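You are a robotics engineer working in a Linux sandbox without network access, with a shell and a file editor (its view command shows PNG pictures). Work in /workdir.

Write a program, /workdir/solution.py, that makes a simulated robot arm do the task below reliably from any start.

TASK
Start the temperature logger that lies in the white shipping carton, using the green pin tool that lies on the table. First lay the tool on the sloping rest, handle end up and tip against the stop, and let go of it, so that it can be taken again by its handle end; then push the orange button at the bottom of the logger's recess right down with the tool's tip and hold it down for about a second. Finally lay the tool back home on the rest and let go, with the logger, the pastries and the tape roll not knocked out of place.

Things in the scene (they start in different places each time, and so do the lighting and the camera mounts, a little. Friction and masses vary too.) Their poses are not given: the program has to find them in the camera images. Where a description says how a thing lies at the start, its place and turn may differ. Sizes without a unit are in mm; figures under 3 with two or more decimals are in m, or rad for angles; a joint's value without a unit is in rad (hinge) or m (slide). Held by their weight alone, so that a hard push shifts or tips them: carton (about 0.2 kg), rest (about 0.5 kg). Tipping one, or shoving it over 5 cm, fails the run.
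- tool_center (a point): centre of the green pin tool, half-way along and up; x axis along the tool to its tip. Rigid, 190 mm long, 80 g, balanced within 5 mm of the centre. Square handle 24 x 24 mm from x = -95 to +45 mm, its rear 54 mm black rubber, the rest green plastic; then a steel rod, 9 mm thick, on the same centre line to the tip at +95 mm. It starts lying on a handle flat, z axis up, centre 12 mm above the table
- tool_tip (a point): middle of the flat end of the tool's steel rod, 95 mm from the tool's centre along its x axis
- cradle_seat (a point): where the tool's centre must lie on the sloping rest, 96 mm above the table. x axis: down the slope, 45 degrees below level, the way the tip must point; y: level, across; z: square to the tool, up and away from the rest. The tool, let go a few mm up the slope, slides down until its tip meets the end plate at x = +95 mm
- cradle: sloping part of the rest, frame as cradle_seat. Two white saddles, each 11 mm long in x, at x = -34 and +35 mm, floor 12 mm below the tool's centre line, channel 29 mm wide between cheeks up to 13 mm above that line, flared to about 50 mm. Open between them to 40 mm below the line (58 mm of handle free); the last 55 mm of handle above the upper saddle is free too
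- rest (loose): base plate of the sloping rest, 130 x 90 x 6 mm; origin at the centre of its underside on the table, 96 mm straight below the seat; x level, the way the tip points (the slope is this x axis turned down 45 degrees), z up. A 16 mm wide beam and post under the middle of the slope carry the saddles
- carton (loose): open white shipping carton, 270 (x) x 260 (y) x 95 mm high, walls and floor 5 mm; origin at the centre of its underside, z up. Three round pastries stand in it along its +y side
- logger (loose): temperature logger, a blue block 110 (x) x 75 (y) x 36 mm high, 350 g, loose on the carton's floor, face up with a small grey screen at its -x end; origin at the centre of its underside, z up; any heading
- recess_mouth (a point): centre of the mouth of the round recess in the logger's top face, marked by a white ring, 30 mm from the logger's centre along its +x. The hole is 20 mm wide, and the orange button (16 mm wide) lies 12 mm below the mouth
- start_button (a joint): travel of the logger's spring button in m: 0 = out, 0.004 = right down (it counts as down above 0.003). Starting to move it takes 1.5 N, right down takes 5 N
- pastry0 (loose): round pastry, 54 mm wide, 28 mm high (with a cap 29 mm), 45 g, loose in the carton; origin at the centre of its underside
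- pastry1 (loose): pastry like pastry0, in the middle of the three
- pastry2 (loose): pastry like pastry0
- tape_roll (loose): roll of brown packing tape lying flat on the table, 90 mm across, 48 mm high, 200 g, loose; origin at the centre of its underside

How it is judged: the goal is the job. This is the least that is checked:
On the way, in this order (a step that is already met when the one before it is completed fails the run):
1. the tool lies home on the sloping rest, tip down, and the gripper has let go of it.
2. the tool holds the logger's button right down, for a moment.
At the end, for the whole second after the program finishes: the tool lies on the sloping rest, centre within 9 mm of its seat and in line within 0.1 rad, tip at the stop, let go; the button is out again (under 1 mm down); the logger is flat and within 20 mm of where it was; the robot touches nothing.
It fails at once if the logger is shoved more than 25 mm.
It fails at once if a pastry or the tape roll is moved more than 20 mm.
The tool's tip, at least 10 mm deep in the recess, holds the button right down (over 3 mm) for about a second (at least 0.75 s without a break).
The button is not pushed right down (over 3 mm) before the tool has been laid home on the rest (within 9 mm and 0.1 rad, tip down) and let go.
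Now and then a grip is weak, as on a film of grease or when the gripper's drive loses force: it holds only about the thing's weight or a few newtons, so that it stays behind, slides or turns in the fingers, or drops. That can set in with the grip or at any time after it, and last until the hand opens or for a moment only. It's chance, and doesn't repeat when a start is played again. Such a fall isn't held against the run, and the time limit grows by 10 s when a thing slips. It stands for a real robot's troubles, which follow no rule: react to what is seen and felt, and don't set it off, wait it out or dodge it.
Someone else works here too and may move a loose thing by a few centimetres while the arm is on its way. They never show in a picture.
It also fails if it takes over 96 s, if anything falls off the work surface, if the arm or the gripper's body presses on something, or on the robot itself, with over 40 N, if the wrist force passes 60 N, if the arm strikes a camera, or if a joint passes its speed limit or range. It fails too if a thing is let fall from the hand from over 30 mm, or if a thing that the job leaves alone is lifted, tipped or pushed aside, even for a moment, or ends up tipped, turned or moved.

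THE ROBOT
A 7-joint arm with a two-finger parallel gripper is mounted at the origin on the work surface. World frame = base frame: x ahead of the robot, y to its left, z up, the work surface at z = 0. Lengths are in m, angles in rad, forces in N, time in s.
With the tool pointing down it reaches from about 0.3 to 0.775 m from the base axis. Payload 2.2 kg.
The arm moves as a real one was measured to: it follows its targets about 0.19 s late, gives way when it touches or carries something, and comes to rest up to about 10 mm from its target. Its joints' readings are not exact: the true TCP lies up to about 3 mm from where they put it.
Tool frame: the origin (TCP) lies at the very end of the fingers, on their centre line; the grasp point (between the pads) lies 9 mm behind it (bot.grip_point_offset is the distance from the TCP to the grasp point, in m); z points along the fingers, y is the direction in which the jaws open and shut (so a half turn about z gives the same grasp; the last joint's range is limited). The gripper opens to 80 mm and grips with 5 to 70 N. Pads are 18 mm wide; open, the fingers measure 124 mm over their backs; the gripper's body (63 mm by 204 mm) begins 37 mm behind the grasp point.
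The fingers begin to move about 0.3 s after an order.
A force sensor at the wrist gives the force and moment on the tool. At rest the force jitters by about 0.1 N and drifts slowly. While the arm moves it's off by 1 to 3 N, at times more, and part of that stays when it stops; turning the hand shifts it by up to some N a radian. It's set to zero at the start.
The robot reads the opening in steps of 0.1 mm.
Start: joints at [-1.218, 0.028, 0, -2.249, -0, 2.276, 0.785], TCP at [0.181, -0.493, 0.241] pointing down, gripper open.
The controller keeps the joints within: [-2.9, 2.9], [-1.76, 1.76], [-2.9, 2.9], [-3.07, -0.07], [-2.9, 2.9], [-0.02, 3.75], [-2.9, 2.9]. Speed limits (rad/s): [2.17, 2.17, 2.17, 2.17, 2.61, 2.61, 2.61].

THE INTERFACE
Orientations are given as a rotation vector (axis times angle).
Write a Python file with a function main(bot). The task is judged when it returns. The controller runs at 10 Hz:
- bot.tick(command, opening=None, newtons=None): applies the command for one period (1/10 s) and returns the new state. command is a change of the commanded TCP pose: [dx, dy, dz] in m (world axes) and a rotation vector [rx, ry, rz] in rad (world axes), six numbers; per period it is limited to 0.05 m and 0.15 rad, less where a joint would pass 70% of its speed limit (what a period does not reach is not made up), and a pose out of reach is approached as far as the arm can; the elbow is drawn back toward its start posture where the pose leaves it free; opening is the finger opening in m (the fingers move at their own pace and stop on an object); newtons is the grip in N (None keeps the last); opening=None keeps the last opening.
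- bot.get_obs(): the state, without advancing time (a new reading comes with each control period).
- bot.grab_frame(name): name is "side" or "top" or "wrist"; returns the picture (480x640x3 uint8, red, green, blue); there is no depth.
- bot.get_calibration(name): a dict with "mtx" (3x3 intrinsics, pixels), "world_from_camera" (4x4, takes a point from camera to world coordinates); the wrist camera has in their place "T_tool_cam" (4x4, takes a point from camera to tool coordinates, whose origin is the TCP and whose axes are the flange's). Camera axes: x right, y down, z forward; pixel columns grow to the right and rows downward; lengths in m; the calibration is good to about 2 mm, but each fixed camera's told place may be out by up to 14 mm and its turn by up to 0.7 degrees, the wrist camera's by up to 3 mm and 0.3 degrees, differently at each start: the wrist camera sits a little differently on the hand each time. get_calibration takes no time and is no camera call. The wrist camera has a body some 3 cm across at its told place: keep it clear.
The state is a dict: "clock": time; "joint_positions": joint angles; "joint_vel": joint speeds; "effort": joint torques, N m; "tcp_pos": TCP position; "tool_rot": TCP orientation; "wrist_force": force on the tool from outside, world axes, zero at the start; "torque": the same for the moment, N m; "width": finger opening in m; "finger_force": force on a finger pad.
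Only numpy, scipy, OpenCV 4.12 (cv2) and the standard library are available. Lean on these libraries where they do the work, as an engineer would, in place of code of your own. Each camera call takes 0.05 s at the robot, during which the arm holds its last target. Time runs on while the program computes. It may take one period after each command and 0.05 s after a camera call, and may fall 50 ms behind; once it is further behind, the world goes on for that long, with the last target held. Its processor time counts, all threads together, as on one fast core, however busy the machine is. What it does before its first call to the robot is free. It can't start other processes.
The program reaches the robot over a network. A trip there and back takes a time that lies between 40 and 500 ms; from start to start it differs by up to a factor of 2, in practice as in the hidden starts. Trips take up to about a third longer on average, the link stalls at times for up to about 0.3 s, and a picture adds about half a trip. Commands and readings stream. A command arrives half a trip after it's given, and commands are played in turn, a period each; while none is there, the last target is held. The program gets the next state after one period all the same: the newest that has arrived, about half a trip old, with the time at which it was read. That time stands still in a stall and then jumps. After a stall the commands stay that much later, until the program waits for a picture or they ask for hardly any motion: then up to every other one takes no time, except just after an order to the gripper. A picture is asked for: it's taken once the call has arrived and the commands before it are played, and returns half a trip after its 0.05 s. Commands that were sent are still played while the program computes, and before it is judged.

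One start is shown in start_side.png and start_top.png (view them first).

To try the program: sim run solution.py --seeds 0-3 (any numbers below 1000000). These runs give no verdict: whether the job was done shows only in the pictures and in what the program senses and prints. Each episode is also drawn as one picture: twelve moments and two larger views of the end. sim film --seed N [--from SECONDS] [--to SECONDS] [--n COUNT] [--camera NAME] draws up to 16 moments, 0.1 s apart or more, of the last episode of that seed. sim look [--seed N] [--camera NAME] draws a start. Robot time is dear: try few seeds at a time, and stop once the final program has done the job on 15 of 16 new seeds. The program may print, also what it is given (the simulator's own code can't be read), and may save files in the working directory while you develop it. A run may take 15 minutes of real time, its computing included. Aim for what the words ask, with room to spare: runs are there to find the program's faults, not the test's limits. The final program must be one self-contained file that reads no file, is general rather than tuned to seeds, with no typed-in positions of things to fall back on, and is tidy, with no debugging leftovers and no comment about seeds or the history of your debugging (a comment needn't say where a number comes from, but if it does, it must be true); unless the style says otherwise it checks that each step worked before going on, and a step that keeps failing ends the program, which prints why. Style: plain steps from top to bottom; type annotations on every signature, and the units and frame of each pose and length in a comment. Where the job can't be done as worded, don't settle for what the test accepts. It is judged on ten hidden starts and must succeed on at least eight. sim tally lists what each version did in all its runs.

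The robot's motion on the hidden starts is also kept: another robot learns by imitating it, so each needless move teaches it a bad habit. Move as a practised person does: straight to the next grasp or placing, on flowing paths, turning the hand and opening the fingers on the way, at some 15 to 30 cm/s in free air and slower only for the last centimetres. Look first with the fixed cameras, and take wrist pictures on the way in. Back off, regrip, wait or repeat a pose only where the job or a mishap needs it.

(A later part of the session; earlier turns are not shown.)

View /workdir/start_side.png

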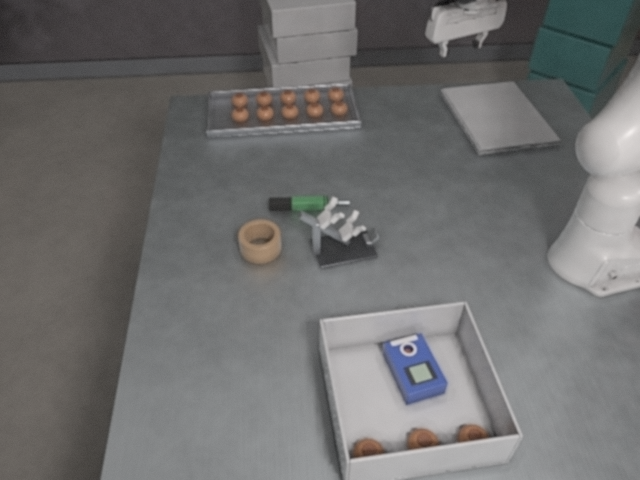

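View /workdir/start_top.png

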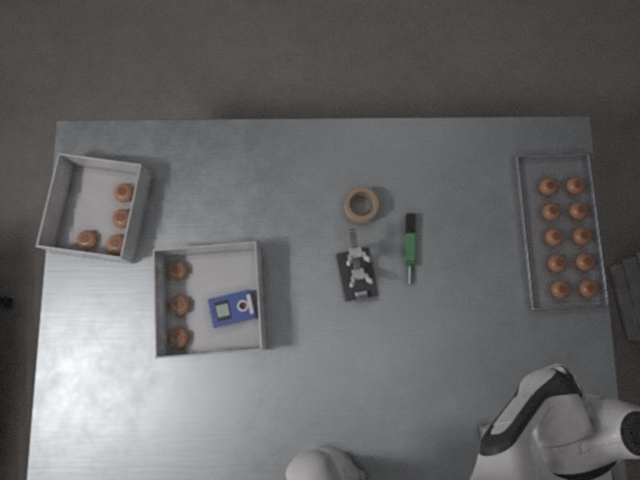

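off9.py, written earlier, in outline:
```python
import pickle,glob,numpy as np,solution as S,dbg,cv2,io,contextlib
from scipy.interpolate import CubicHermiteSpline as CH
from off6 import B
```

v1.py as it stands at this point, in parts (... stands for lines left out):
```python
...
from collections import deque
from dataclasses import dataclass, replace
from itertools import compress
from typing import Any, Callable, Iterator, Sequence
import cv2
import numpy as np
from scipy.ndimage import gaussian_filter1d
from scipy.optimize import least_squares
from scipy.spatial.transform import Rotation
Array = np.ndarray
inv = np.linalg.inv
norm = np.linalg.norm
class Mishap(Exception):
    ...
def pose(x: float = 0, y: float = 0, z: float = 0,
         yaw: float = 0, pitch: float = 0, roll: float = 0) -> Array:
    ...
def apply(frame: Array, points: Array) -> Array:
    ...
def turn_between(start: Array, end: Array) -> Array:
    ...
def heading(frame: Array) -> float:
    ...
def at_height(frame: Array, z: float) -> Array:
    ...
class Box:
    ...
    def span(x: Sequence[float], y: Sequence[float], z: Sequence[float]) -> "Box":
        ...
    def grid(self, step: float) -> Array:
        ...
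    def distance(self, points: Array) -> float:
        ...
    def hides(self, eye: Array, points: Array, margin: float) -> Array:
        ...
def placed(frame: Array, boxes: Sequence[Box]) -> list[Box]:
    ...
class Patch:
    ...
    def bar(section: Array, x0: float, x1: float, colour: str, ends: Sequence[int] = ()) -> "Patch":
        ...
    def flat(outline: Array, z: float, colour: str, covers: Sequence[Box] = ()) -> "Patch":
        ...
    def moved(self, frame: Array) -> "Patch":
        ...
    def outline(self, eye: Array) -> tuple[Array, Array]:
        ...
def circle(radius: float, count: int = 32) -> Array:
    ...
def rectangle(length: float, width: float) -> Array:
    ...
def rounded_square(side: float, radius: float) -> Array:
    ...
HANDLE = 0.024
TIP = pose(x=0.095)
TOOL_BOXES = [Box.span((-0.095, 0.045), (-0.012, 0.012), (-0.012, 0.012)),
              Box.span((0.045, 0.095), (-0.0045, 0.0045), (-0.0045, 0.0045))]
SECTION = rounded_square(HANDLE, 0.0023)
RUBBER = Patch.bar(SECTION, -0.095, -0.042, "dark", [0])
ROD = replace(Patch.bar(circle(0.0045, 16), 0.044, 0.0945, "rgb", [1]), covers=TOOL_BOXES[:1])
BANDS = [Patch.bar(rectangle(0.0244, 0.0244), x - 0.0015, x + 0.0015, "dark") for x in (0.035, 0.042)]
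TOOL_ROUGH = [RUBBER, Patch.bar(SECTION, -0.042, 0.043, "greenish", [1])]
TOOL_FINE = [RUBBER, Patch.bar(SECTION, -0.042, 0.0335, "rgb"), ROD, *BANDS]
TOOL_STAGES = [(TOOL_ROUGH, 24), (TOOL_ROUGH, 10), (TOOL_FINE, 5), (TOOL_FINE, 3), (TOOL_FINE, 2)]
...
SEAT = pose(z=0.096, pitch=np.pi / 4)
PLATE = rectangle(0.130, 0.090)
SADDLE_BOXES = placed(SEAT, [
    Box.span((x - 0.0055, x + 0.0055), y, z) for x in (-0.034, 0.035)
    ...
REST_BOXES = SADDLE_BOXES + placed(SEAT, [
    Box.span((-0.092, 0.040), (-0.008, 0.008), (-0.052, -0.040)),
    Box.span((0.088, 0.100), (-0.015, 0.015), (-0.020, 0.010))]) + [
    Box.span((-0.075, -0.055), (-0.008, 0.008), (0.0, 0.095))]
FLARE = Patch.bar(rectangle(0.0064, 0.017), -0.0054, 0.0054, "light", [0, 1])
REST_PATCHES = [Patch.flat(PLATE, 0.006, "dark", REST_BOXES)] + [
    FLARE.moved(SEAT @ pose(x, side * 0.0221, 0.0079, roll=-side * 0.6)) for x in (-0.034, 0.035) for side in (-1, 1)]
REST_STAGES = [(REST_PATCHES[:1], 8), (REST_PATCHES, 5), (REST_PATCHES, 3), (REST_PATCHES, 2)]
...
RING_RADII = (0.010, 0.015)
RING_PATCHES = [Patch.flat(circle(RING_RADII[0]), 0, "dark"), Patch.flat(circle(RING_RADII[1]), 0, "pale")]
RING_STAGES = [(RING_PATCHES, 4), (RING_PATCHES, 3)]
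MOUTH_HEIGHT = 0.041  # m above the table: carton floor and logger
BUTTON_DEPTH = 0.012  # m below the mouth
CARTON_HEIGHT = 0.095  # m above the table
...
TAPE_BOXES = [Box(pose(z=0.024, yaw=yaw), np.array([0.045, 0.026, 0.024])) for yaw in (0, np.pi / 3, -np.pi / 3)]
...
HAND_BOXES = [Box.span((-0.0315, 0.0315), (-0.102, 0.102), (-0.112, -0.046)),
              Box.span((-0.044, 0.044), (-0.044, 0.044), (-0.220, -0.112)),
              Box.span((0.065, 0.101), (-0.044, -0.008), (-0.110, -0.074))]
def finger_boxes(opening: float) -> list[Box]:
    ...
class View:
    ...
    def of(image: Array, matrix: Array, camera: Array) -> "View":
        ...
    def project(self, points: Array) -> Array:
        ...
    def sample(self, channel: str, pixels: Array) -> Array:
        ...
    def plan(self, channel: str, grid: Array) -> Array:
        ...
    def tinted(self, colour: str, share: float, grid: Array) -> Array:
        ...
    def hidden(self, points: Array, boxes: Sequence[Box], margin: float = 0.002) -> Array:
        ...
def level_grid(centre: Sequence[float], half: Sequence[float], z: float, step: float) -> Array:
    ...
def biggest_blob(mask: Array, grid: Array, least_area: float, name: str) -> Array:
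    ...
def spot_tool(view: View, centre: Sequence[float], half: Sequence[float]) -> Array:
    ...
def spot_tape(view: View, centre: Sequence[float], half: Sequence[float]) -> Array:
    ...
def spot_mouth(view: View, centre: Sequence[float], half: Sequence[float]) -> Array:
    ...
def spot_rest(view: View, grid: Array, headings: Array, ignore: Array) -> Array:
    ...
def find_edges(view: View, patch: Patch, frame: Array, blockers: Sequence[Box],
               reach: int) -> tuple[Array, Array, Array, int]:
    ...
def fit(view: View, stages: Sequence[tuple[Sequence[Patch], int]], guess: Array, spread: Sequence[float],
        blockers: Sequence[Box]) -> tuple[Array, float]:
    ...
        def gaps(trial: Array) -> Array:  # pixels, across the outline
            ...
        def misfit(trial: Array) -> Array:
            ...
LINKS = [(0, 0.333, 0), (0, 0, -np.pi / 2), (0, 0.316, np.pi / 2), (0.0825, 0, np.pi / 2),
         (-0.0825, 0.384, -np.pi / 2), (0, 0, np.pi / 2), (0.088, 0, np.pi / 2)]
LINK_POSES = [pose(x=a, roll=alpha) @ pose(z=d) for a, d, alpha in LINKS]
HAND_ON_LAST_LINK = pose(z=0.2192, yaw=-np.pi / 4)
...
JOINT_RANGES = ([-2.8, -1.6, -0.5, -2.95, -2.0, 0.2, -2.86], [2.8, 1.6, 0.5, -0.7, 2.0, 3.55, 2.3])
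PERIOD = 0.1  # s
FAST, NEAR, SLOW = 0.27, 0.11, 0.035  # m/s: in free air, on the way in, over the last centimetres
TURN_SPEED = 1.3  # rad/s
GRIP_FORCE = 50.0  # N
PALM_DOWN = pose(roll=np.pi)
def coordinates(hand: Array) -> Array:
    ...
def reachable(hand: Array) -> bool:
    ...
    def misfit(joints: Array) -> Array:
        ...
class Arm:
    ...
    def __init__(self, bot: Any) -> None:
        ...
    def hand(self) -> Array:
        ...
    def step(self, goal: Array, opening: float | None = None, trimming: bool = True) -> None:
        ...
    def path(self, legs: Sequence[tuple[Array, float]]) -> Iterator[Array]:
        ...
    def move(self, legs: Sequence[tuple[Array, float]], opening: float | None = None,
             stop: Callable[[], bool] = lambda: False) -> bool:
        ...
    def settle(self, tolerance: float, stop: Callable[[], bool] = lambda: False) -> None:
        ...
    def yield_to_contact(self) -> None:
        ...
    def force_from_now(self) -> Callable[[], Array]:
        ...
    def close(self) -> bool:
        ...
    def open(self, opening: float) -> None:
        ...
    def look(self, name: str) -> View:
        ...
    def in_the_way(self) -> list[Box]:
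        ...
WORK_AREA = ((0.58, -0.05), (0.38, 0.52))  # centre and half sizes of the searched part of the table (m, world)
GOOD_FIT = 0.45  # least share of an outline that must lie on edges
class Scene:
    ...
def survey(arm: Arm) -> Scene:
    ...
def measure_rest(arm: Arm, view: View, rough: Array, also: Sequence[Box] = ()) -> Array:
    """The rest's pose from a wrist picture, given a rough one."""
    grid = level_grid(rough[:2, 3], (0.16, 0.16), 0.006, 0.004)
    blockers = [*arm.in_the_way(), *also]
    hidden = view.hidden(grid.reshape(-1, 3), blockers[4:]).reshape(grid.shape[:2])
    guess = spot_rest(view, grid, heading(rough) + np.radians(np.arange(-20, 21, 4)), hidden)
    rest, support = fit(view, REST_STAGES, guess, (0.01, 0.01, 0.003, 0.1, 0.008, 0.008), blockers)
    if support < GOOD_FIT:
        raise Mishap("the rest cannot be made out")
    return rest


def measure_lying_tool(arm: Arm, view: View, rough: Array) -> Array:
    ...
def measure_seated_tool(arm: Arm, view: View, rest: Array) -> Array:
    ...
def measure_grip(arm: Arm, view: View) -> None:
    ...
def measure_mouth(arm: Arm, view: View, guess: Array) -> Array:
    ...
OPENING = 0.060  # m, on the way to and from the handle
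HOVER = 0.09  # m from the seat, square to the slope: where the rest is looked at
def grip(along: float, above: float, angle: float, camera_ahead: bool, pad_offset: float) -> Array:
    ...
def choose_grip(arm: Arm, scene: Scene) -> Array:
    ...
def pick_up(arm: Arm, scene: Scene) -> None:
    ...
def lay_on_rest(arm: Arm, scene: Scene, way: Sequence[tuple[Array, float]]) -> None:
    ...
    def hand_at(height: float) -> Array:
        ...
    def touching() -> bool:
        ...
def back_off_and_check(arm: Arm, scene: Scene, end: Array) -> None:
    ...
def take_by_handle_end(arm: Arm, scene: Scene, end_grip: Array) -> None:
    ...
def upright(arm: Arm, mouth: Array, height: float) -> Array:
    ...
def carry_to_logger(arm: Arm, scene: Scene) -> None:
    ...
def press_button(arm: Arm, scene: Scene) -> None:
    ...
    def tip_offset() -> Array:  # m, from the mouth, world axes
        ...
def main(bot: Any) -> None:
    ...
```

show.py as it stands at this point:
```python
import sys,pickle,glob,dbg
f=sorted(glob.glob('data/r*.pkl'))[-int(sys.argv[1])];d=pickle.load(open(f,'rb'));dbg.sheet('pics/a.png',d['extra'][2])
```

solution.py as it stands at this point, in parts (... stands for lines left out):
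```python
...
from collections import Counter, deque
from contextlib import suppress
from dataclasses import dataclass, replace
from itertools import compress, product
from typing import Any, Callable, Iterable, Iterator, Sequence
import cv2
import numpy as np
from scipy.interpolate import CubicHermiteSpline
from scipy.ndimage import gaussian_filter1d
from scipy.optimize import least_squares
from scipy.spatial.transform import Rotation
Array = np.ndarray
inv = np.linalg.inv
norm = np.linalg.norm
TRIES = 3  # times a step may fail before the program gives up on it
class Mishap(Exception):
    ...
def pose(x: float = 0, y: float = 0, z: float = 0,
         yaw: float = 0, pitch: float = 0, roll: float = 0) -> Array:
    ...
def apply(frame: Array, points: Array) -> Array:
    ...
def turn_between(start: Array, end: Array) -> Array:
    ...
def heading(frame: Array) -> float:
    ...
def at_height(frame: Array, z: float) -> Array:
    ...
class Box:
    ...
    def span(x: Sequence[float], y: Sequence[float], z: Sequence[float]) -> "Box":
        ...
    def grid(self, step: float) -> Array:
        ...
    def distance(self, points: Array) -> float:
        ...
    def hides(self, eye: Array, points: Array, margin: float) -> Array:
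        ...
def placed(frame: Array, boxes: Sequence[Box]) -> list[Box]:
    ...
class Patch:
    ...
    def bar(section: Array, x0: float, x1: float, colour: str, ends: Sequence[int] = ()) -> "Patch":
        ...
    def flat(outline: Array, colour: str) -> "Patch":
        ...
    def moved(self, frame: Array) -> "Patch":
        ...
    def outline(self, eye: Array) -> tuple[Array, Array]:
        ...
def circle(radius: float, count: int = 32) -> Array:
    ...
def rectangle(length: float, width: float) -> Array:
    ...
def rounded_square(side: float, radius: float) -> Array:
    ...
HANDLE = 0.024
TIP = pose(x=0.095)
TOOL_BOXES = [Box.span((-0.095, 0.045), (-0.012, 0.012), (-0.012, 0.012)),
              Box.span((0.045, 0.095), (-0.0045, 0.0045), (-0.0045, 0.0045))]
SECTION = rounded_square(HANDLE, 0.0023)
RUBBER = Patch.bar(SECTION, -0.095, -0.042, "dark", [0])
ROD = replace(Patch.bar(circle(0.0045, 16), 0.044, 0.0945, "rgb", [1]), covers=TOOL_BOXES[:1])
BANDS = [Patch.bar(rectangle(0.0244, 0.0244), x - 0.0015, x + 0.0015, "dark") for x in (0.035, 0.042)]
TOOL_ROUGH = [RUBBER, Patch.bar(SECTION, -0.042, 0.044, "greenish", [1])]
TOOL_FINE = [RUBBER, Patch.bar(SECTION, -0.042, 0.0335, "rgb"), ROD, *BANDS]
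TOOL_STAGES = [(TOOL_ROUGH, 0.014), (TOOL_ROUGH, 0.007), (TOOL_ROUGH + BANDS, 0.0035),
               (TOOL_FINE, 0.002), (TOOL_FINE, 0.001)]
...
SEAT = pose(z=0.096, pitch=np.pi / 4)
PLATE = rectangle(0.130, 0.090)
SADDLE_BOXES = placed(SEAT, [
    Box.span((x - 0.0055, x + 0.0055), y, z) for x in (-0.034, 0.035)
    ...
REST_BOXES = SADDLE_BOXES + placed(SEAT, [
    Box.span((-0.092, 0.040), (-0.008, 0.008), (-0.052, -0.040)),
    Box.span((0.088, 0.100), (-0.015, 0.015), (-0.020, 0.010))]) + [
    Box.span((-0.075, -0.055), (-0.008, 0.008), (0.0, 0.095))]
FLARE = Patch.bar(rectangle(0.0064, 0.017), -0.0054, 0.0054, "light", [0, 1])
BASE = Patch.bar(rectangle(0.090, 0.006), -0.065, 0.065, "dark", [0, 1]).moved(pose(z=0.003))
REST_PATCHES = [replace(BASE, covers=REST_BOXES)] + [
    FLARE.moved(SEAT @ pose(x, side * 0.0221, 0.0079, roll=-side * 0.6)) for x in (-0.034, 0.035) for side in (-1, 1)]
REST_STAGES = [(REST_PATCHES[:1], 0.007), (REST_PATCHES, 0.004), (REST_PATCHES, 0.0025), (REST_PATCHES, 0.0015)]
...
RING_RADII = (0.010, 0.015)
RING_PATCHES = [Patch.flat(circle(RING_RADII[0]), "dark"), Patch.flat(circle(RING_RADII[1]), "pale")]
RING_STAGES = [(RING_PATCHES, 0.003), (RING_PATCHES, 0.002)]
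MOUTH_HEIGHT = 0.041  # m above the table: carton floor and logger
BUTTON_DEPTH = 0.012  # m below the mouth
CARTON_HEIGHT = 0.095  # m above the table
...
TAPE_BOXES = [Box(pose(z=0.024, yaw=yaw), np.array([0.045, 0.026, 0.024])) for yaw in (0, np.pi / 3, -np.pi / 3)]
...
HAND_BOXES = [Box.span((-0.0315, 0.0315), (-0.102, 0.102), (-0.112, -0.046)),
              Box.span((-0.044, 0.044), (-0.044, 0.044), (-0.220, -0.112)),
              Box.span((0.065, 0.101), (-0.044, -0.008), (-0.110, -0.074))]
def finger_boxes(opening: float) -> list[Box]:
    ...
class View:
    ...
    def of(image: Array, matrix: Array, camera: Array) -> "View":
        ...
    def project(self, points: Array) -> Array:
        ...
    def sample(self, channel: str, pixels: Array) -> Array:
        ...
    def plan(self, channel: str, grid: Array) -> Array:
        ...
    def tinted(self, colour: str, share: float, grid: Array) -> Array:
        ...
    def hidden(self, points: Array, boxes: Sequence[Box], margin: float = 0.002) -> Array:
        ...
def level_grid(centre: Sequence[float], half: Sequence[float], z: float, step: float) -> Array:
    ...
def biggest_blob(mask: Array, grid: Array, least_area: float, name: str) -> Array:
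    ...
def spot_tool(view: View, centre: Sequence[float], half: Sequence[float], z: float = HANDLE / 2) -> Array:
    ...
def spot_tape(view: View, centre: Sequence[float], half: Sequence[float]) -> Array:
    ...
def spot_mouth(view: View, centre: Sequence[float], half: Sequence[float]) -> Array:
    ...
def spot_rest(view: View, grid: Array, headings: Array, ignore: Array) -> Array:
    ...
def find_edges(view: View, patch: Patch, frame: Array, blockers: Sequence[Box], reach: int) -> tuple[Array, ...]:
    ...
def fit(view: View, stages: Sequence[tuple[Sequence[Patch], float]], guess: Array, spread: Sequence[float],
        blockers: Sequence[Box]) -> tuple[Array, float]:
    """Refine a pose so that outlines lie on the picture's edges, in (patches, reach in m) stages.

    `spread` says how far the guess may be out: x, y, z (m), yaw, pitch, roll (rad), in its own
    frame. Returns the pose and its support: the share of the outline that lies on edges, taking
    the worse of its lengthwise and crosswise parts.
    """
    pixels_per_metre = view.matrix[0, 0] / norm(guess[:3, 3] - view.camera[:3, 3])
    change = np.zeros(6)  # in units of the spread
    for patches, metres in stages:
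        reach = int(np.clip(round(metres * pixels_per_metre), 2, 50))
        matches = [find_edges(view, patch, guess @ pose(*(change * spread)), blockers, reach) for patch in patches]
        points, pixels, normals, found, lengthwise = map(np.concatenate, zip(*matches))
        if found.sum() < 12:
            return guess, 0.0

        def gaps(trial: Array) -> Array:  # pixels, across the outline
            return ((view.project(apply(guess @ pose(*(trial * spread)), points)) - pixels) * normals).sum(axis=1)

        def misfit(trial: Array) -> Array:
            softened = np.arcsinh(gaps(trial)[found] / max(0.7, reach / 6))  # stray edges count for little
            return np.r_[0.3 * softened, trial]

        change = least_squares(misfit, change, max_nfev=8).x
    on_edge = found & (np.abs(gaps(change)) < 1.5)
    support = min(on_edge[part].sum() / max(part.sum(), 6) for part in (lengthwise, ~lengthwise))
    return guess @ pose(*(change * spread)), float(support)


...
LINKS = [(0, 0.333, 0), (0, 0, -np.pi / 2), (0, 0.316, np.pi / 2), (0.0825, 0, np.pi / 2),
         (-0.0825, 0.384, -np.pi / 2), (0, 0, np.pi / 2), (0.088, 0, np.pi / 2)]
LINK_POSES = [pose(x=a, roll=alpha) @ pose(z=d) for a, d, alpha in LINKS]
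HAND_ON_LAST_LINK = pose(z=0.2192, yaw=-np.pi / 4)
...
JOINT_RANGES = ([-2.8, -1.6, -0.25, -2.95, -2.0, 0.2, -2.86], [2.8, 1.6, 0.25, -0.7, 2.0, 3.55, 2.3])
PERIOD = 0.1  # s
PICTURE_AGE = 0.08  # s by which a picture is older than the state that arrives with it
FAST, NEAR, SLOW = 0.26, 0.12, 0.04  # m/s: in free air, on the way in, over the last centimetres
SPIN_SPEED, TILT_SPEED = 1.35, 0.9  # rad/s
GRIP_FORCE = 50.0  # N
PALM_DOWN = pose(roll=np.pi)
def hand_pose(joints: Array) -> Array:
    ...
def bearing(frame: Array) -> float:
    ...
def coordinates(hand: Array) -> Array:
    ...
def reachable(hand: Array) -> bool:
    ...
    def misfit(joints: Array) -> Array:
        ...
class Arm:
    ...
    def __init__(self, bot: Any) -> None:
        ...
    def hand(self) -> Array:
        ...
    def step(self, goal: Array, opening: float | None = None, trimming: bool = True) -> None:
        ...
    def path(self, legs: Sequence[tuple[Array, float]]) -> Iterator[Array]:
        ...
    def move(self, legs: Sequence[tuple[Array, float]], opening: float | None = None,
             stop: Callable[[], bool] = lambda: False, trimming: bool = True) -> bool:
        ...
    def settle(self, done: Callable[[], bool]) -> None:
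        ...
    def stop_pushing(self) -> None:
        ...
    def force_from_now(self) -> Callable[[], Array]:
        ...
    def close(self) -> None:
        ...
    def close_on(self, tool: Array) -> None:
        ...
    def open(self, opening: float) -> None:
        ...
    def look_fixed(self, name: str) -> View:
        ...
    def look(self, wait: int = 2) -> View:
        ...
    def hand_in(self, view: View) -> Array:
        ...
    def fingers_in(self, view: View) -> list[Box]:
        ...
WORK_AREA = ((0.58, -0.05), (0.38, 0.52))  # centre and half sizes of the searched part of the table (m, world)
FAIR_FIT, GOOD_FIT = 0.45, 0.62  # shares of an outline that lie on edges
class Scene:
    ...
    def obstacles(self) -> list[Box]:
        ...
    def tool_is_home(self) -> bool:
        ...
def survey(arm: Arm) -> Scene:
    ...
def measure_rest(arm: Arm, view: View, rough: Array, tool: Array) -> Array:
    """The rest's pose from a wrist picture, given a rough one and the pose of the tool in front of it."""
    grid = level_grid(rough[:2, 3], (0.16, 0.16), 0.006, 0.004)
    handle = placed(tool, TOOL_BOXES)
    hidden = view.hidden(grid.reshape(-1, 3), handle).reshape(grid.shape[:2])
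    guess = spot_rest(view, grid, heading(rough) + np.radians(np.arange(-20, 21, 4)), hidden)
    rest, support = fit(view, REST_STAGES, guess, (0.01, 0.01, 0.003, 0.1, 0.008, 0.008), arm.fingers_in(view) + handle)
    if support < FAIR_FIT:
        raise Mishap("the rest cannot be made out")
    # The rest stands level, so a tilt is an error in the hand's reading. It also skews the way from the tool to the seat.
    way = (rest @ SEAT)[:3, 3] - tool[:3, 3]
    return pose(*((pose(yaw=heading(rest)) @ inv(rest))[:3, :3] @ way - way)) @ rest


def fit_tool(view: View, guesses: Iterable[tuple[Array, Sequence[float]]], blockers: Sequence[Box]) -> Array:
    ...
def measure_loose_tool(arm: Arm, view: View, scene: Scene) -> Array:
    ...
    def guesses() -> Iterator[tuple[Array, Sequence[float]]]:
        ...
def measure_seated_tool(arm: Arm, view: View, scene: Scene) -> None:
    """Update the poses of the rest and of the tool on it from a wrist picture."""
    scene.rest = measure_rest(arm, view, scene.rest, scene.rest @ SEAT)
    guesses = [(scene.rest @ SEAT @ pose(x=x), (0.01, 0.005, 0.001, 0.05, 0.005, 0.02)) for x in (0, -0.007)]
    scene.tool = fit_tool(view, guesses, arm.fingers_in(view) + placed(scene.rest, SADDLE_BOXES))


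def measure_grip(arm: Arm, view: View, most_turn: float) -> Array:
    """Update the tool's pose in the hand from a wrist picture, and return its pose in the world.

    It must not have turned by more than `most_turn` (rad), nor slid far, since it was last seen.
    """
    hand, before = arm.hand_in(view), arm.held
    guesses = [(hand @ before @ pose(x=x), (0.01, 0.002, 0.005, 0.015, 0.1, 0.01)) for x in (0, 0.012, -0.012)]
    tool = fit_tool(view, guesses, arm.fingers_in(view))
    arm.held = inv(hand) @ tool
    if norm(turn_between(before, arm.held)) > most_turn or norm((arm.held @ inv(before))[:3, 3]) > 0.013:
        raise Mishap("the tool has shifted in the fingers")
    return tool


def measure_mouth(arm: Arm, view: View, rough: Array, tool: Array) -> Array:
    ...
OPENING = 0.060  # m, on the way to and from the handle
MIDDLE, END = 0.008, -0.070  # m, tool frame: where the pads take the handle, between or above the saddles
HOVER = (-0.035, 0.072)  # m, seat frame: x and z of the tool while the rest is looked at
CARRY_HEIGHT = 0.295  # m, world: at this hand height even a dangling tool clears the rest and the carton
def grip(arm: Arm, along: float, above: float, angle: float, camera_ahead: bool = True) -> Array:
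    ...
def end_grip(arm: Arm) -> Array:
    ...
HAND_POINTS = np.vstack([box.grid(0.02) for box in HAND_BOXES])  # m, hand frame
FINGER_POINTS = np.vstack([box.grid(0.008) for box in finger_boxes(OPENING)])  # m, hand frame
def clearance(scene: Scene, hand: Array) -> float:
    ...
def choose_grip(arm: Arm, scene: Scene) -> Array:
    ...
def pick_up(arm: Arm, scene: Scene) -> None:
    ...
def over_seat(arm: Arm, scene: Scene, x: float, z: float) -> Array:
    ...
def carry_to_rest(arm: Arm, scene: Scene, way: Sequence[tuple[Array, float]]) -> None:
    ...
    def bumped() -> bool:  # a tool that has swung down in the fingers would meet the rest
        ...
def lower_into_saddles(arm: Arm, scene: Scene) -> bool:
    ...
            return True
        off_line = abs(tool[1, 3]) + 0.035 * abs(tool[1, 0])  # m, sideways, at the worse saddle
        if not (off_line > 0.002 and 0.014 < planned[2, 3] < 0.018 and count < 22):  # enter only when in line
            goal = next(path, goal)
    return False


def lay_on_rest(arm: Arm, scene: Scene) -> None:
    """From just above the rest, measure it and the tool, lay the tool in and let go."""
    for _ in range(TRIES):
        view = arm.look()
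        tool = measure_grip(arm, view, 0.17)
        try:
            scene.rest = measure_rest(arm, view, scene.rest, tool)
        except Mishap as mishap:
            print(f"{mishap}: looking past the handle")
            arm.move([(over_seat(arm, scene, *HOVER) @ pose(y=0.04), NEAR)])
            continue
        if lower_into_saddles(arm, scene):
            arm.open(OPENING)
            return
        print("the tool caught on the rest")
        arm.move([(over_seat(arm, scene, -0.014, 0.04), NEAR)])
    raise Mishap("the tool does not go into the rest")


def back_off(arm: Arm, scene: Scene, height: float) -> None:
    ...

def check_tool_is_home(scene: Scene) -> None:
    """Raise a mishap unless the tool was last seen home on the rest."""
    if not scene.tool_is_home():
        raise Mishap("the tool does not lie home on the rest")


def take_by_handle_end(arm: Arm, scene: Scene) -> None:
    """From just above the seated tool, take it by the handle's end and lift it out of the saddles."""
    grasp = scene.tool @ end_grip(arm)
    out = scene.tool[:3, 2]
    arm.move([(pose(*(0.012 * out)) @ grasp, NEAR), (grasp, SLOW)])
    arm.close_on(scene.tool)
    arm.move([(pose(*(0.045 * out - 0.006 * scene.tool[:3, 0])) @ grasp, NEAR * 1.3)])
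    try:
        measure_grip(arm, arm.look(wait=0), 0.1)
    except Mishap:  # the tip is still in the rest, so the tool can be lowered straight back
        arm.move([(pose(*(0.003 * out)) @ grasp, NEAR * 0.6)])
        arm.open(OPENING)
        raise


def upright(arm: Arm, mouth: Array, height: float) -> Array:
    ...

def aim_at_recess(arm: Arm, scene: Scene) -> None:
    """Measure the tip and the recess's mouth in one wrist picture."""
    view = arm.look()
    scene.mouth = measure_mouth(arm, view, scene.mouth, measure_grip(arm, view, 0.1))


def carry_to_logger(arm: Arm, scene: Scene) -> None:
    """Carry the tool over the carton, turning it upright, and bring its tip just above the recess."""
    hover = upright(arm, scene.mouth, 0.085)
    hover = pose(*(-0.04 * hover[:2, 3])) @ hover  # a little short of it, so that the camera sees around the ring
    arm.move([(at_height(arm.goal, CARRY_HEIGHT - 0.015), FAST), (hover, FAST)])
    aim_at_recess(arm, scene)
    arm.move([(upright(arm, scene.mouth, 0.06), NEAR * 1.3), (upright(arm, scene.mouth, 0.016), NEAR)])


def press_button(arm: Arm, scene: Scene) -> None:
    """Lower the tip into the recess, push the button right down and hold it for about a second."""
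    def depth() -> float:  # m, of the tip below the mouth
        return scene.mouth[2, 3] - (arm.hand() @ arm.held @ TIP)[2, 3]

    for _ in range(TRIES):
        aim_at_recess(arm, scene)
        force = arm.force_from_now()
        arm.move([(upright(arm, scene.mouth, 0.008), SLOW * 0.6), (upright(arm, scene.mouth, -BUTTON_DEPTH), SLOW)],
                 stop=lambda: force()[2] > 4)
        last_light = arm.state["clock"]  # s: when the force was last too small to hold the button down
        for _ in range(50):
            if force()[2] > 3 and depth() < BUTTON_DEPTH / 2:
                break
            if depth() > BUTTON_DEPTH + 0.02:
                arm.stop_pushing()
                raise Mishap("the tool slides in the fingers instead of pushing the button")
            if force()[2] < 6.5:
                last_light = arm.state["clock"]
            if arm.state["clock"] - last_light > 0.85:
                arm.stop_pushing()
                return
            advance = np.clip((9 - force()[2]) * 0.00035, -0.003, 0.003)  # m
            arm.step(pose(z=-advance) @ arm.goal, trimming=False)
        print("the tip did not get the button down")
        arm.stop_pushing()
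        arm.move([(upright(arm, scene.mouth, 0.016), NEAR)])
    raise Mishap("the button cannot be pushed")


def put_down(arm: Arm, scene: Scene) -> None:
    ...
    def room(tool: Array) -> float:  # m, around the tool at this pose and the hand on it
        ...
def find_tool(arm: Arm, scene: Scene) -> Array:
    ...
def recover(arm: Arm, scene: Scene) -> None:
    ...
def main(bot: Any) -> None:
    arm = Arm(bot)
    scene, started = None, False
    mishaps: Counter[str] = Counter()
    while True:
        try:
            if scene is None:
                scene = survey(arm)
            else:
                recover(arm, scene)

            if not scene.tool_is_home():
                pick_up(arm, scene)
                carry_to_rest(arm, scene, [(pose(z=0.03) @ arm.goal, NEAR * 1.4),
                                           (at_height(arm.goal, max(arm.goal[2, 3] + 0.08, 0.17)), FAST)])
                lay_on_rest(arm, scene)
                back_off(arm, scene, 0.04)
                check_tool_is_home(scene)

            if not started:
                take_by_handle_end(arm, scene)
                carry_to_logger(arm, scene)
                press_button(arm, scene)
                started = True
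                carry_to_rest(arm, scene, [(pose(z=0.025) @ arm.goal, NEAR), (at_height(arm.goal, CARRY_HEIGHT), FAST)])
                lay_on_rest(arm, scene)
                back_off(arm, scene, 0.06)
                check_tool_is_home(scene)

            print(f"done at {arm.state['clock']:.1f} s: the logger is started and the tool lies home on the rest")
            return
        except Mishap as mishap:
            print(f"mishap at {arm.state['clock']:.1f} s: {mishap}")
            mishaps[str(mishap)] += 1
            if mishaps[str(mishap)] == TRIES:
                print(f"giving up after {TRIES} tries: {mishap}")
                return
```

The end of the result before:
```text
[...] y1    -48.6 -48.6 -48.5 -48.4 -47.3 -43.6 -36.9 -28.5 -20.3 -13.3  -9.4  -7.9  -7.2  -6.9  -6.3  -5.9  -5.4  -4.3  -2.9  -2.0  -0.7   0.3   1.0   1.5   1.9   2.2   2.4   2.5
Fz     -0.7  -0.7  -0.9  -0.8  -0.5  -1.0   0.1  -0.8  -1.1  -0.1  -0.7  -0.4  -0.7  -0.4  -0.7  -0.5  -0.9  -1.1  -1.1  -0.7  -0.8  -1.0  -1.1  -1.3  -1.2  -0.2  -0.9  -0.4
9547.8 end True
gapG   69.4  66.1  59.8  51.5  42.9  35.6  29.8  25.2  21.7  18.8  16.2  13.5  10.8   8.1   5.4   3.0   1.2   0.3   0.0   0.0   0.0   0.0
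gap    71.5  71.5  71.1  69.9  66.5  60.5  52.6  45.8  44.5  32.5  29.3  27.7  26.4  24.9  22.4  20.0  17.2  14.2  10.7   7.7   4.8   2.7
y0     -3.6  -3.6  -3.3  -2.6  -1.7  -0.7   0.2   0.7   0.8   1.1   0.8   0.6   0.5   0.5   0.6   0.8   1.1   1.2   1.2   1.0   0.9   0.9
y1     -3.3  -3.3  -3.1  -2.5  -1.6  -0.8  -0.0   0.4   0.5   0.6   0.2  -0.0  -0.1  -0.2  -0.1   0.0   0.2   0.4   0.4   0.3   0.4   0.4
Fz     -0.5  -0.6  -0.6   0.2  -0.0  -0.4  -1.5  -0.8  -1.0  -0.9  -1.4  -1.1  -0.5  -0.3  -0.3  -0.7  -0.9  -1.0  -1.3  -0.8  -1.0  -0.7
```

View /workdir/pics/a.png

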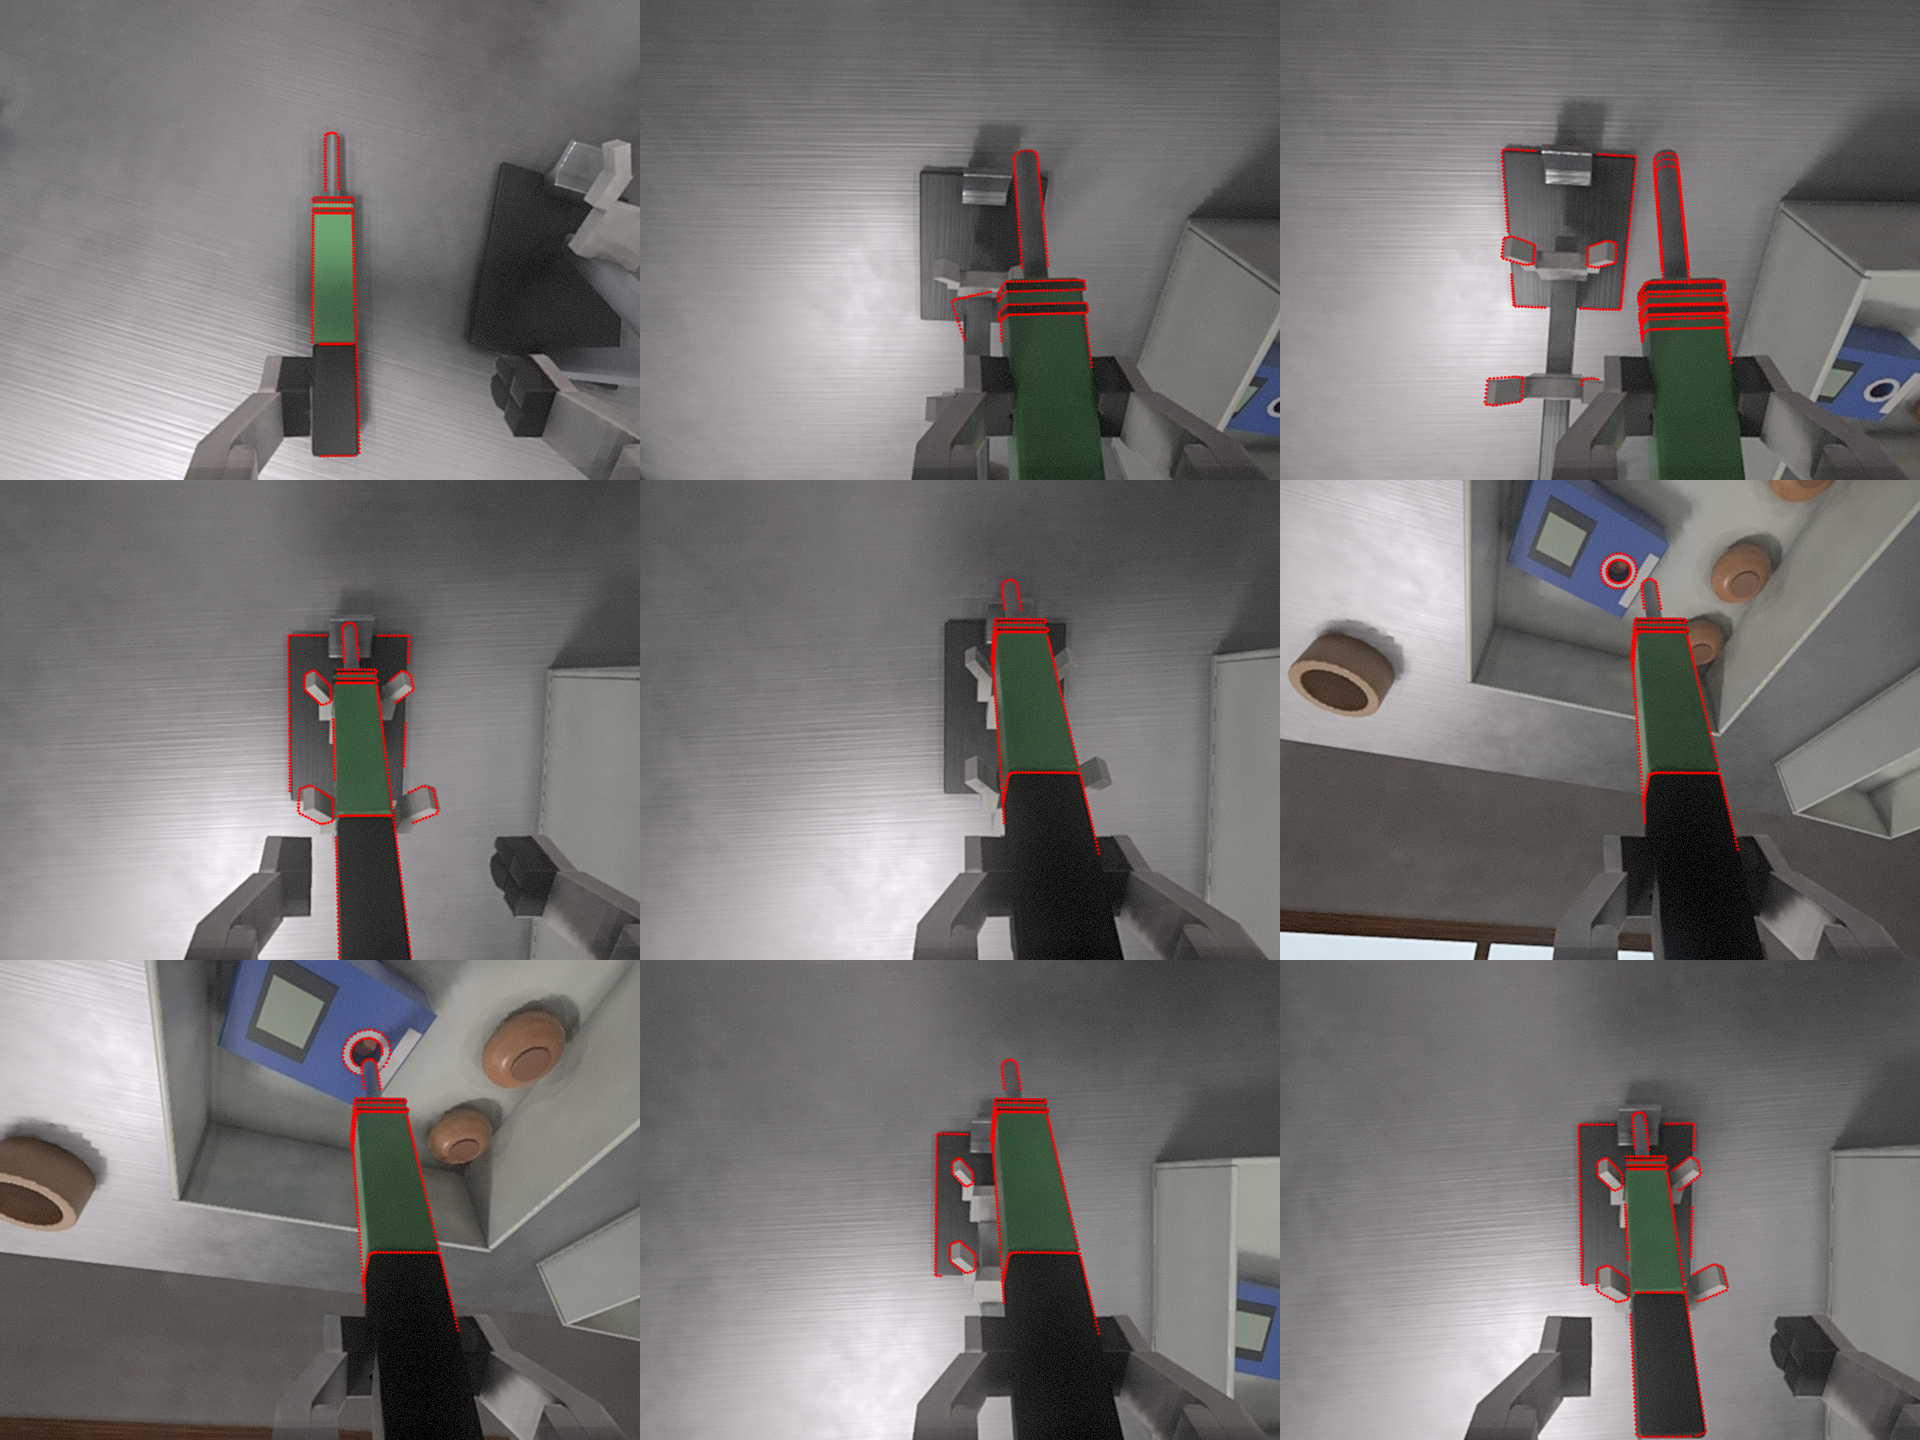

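```bash
cd /workdir && cat > edit.py <<'E'
s=open('solution.py').read()
def rep(a,b):
    global s
    assert s.count(a)==1,a;s=s.replace(a,b)
rep('''    grid = level_grid(rough[:2, 3], (0.16, 0.16), 0.006, 0.004)
    handle = placed(tool, TOOL_BOXES)
    hidden = view.hidden(grid.reshape(-1, 3), handle).reshape(grid.shape[:2])
''','''    grid = level_grid(rough[:2, 3], (0.13, 0.13), 0.006, 0.004)
    blockers = arm.fingers_in(view) + placed(tool, TOOL_BOXES)
    hidden = view.hidden(grid.reshape(-1, 3), blockers, 0.003).reshape(grid.shape[:2])
''')
rep("(0.01, 0.01, 0.003, 0.1, 0.008, 0.008), arm.fingers_in(view) + handle)","(0.01, 0.01, 0.003, 0.1, 0.008, 0.008), blockers)")
rep("max(part.sum(), 6)","max(part.sum(), 18)")
open('solution.py','w').write(s)
E
python edit.py; cat > off12.py <<'E'
import pickle,glob,numpy as np,solution as S,dbg,io,contextlib,re,sys
from off9 import view
np.set_printoptions(precision=1,suppress=True,linewidth=200,sign=' ',floatmode='fixed')
rng=np.random.default_rng(0);keep=[]
for f in sorted(glob.glob('data/r*.pkl'))[5:]:
    d=pickle.load(open(f,'rb'));ev=d['extra'][0];L=d['log']
    for k,(i,n) in enumerate(ev):
        if n!='measure_grip':continue
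        last=[m for a,m in ev[:k] if m in('lay_on_rest','take_by_handle_end','carry_to_logger','press_button')][-1]
        if last!='lay_on_rest':continue
        op=[a for a,m in ev[k:] if m in('open','recover')]
        if [m for a,m in ev[k:] if m in('open','recover')][0]=='recover':continue
        p=[p for p in d['pics'] if p[4]==i][-1];a,v=view(d,p);H=a.hand_in(v);ahead=abs(S.heading(H))>1.5;end=(H[:3,2]@[-1,0,0])>.1
        g=S.end_grip(a) if end else S.grip(a,.01,.005,1.0,ahead);o=io.StringIO()
        with contextlib.redirect_stdout(o):
            try:T=S.fit_tool(v,[(H@S.inv(g),(0.01, 0.002, 0.005, 0.015, 0.1, 0.01))],a.fingers_in(v))
            except S.Mishap:T=H@S.inv(g)
            r=S.hand_pose(L[op[0]][3]['joint_positions'])@S.inv(H)@T@S.inv(S.SEAT@S.pose(-.005,0,.004));r=S.pose(*r[:2,3],0,S.heading(r));out=[]
            for t in range(5):
                try:m=S.measure_rest(a,v,r@S.pose(*rng.uniform(-.04,.04,2),0,rng.uniform(-.15,.15)),T);out.append((S.inv(r@S.SEAT)@m@S.SEAT)[1,3]*1e3)
                except S.Mishap:out.append(np.nan)
        print(f[12:-4],'end' if end else 'mid',int(ahead),np.array(out),re.findall(r'sup (\S+)',o.getvalue()))
        if not ahead or np.isnan(out).any():keep.append(dbg.FITS[-1])
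dbg.sheet('pics/a.png',keep[:9])
E
python off12.py
```

```text
8761.5 mid 1 [-1.7 -1.6 -1.6 -1.6 -1.6] ['0.82', '0.93', '0.93', '0.93', '0.93', '0.93']
8761.5 end 1 [-1.9 -1.9 -1.9 -1.9 -1.9] ['0.86', '0.89', '0.89', '0.89', '0.89', '0.87']
8764.0 mid 1 [ 0.8  0.8  0.8  0.8  0.8] ['0.79', '0.82', '0.82', '0.81', '0.8', '0.82']
8764.0 mid 1 [ 1.1  1.2  1.2  1.2  1.1] ['0.83', '0.78', '0.78', '0.78', '0.78', '0.78']
8764.0 mid 1 [ 0.7  0.7  0.7  0.7  0.7] ['0.8', '0.74', '0.73', '0.74', '0.74', '0.74']
8764.0 end 1 [-1.1 -1.1 -1.1 -1.1 -1.1] ['0.89', '0.88', '0.88', '0.85', '0.88', '0.88']
8764.4 mid 0 [-0.2 -0.2 -0.2 -0.2 -0.2] ['0.93', '0.87', '0.88', '0.87', '0.87', '0.87']
8764.4 end 1 [-4.5 -4.6 -4.6 -4.5 -4.5] ['0.85', '0.76', '0.79', '0.78', '0.74', '0.74']
8764.4 end 1 [-3.0 -3.0 -3.0 -3.0 -3.0] ['0.8', '0.83', '0.83', '0.83', '0.83', '0.84']
8765.1 mid 0 [-0.2 -0.2 -0.2 -0.2 -0.2] ['0.67', '1.0', '1.0', '1.0', '1.0', '1.0']
8765.1 end 1 [-4.2 -4.2 -4.2 -4.2 -4.3] ['0.82', '0.84', '0.82', '0.84', '0.84', '0.85']
8765.1 end 1 [-2.6 -2.6 -2.6 -2.6 -2.6] ['0.74', '0.79', '0.79', '0.79', '0.79', '0.79']
8909.4 mid 1 [ 2.6  2.6  2.6  2.6  2.6] ['0.9', '0.91', '0.91', '0.91', '0.91', '0.91']
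8909.4 end 1 [-0.2 -0.2 -0.2 -0.2 -0.2] ['0.87', '0.88', '0.89', '0.85', '0.87', '0.85']
8909.6 mid 1 [ 0.1  0.1  0.1  0.1  0.1] ['0.97', '0.92', '0.92', '0.92', '0.92', '0.92']
8909.6 end 1 [-1.1 -1.1 -1.1 -1.1 -1.1] ['0.88', '0.92', '0.92', '0.92', '0.92', '0.92']
8913.0 mid 1 [ 0.5  0.5  0.5  0.5  0.5] ['0.89', '0.95', '0.96', '0.95', '0.95', '0.95']
8913.0 end 1 [-2.2 -2.2 -2.2 -2.2 -2.2] ['0.8', '0.92', '0.92', '0.92', '0.92', '0.92']
8959.9 mid 1 [-0.8 -0.8 -0.7 -0.8 -0.7] ['0.77', '0.67', '0.67', '0.67', '0.67', '0.67']
8959.9 end 1 [ 2.3  2.3  2.3  2.3  2.3] ['0.84', '0.86', '0.86', '0.86', '0.86', '0.86']
8959.9 mid 0 [-1.6 -1.6 -1.6 -1.6 -1.5] ['0.86', '0.73', '0.73', '0.73', '0.73', '0.73']
9545.7 mid 1 [ 0.0  0.0  0.0  0.0  0.0] ['0.8', '0.87', '0.87', '0.87', '0.87', '0.87']
9545.7 end 1 [ 0.0  0.0  0.0 -0.0  0.0] ['0.84', '0.86', '0.86', '0.86', '0.86', '0.86']
9546.7 mid 1 [-2.2 -2.2 -2.2 -2.2 -2.2] ['0.76', '0.77', '0.77', '0.77', '0.77', '0.77']
9546.7 end 1 [-0.6 -0.6 -0.6 -0.6 -0.6] ['0.88', '0.84', '0.86', '0.84', '0.86', '0.86']
9547.3 mid 0 [-0.0 -0.0 -0.0 -0.0 -0.0] ['0.81', '1.0', '1.0', '1.0', '1.0', '1.0']
9547.3 end 1 [ 0.0  0.0  0.0  0.0  0.0] ['0.82', '0.85', '0.85', '0.85', '0.86', '0.85']
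9547.8 mid 1 [ nan -2.0 -2.0  nan  nan] ['0.86', '0.9', '0.9', '0.14']
9547.8 mid 1 [-2.3 -2.3 -2.6 -2.5 -2.6] ['0.79', '0.59', '0.59', '0.59', '0.59', '0.59']
9547.8 end 1 [-1.9 -1.9 -1.9 -1.9 -1.9] ['0.85', '0.68', '0.68', '0.68', '0.68', '0.68']
```

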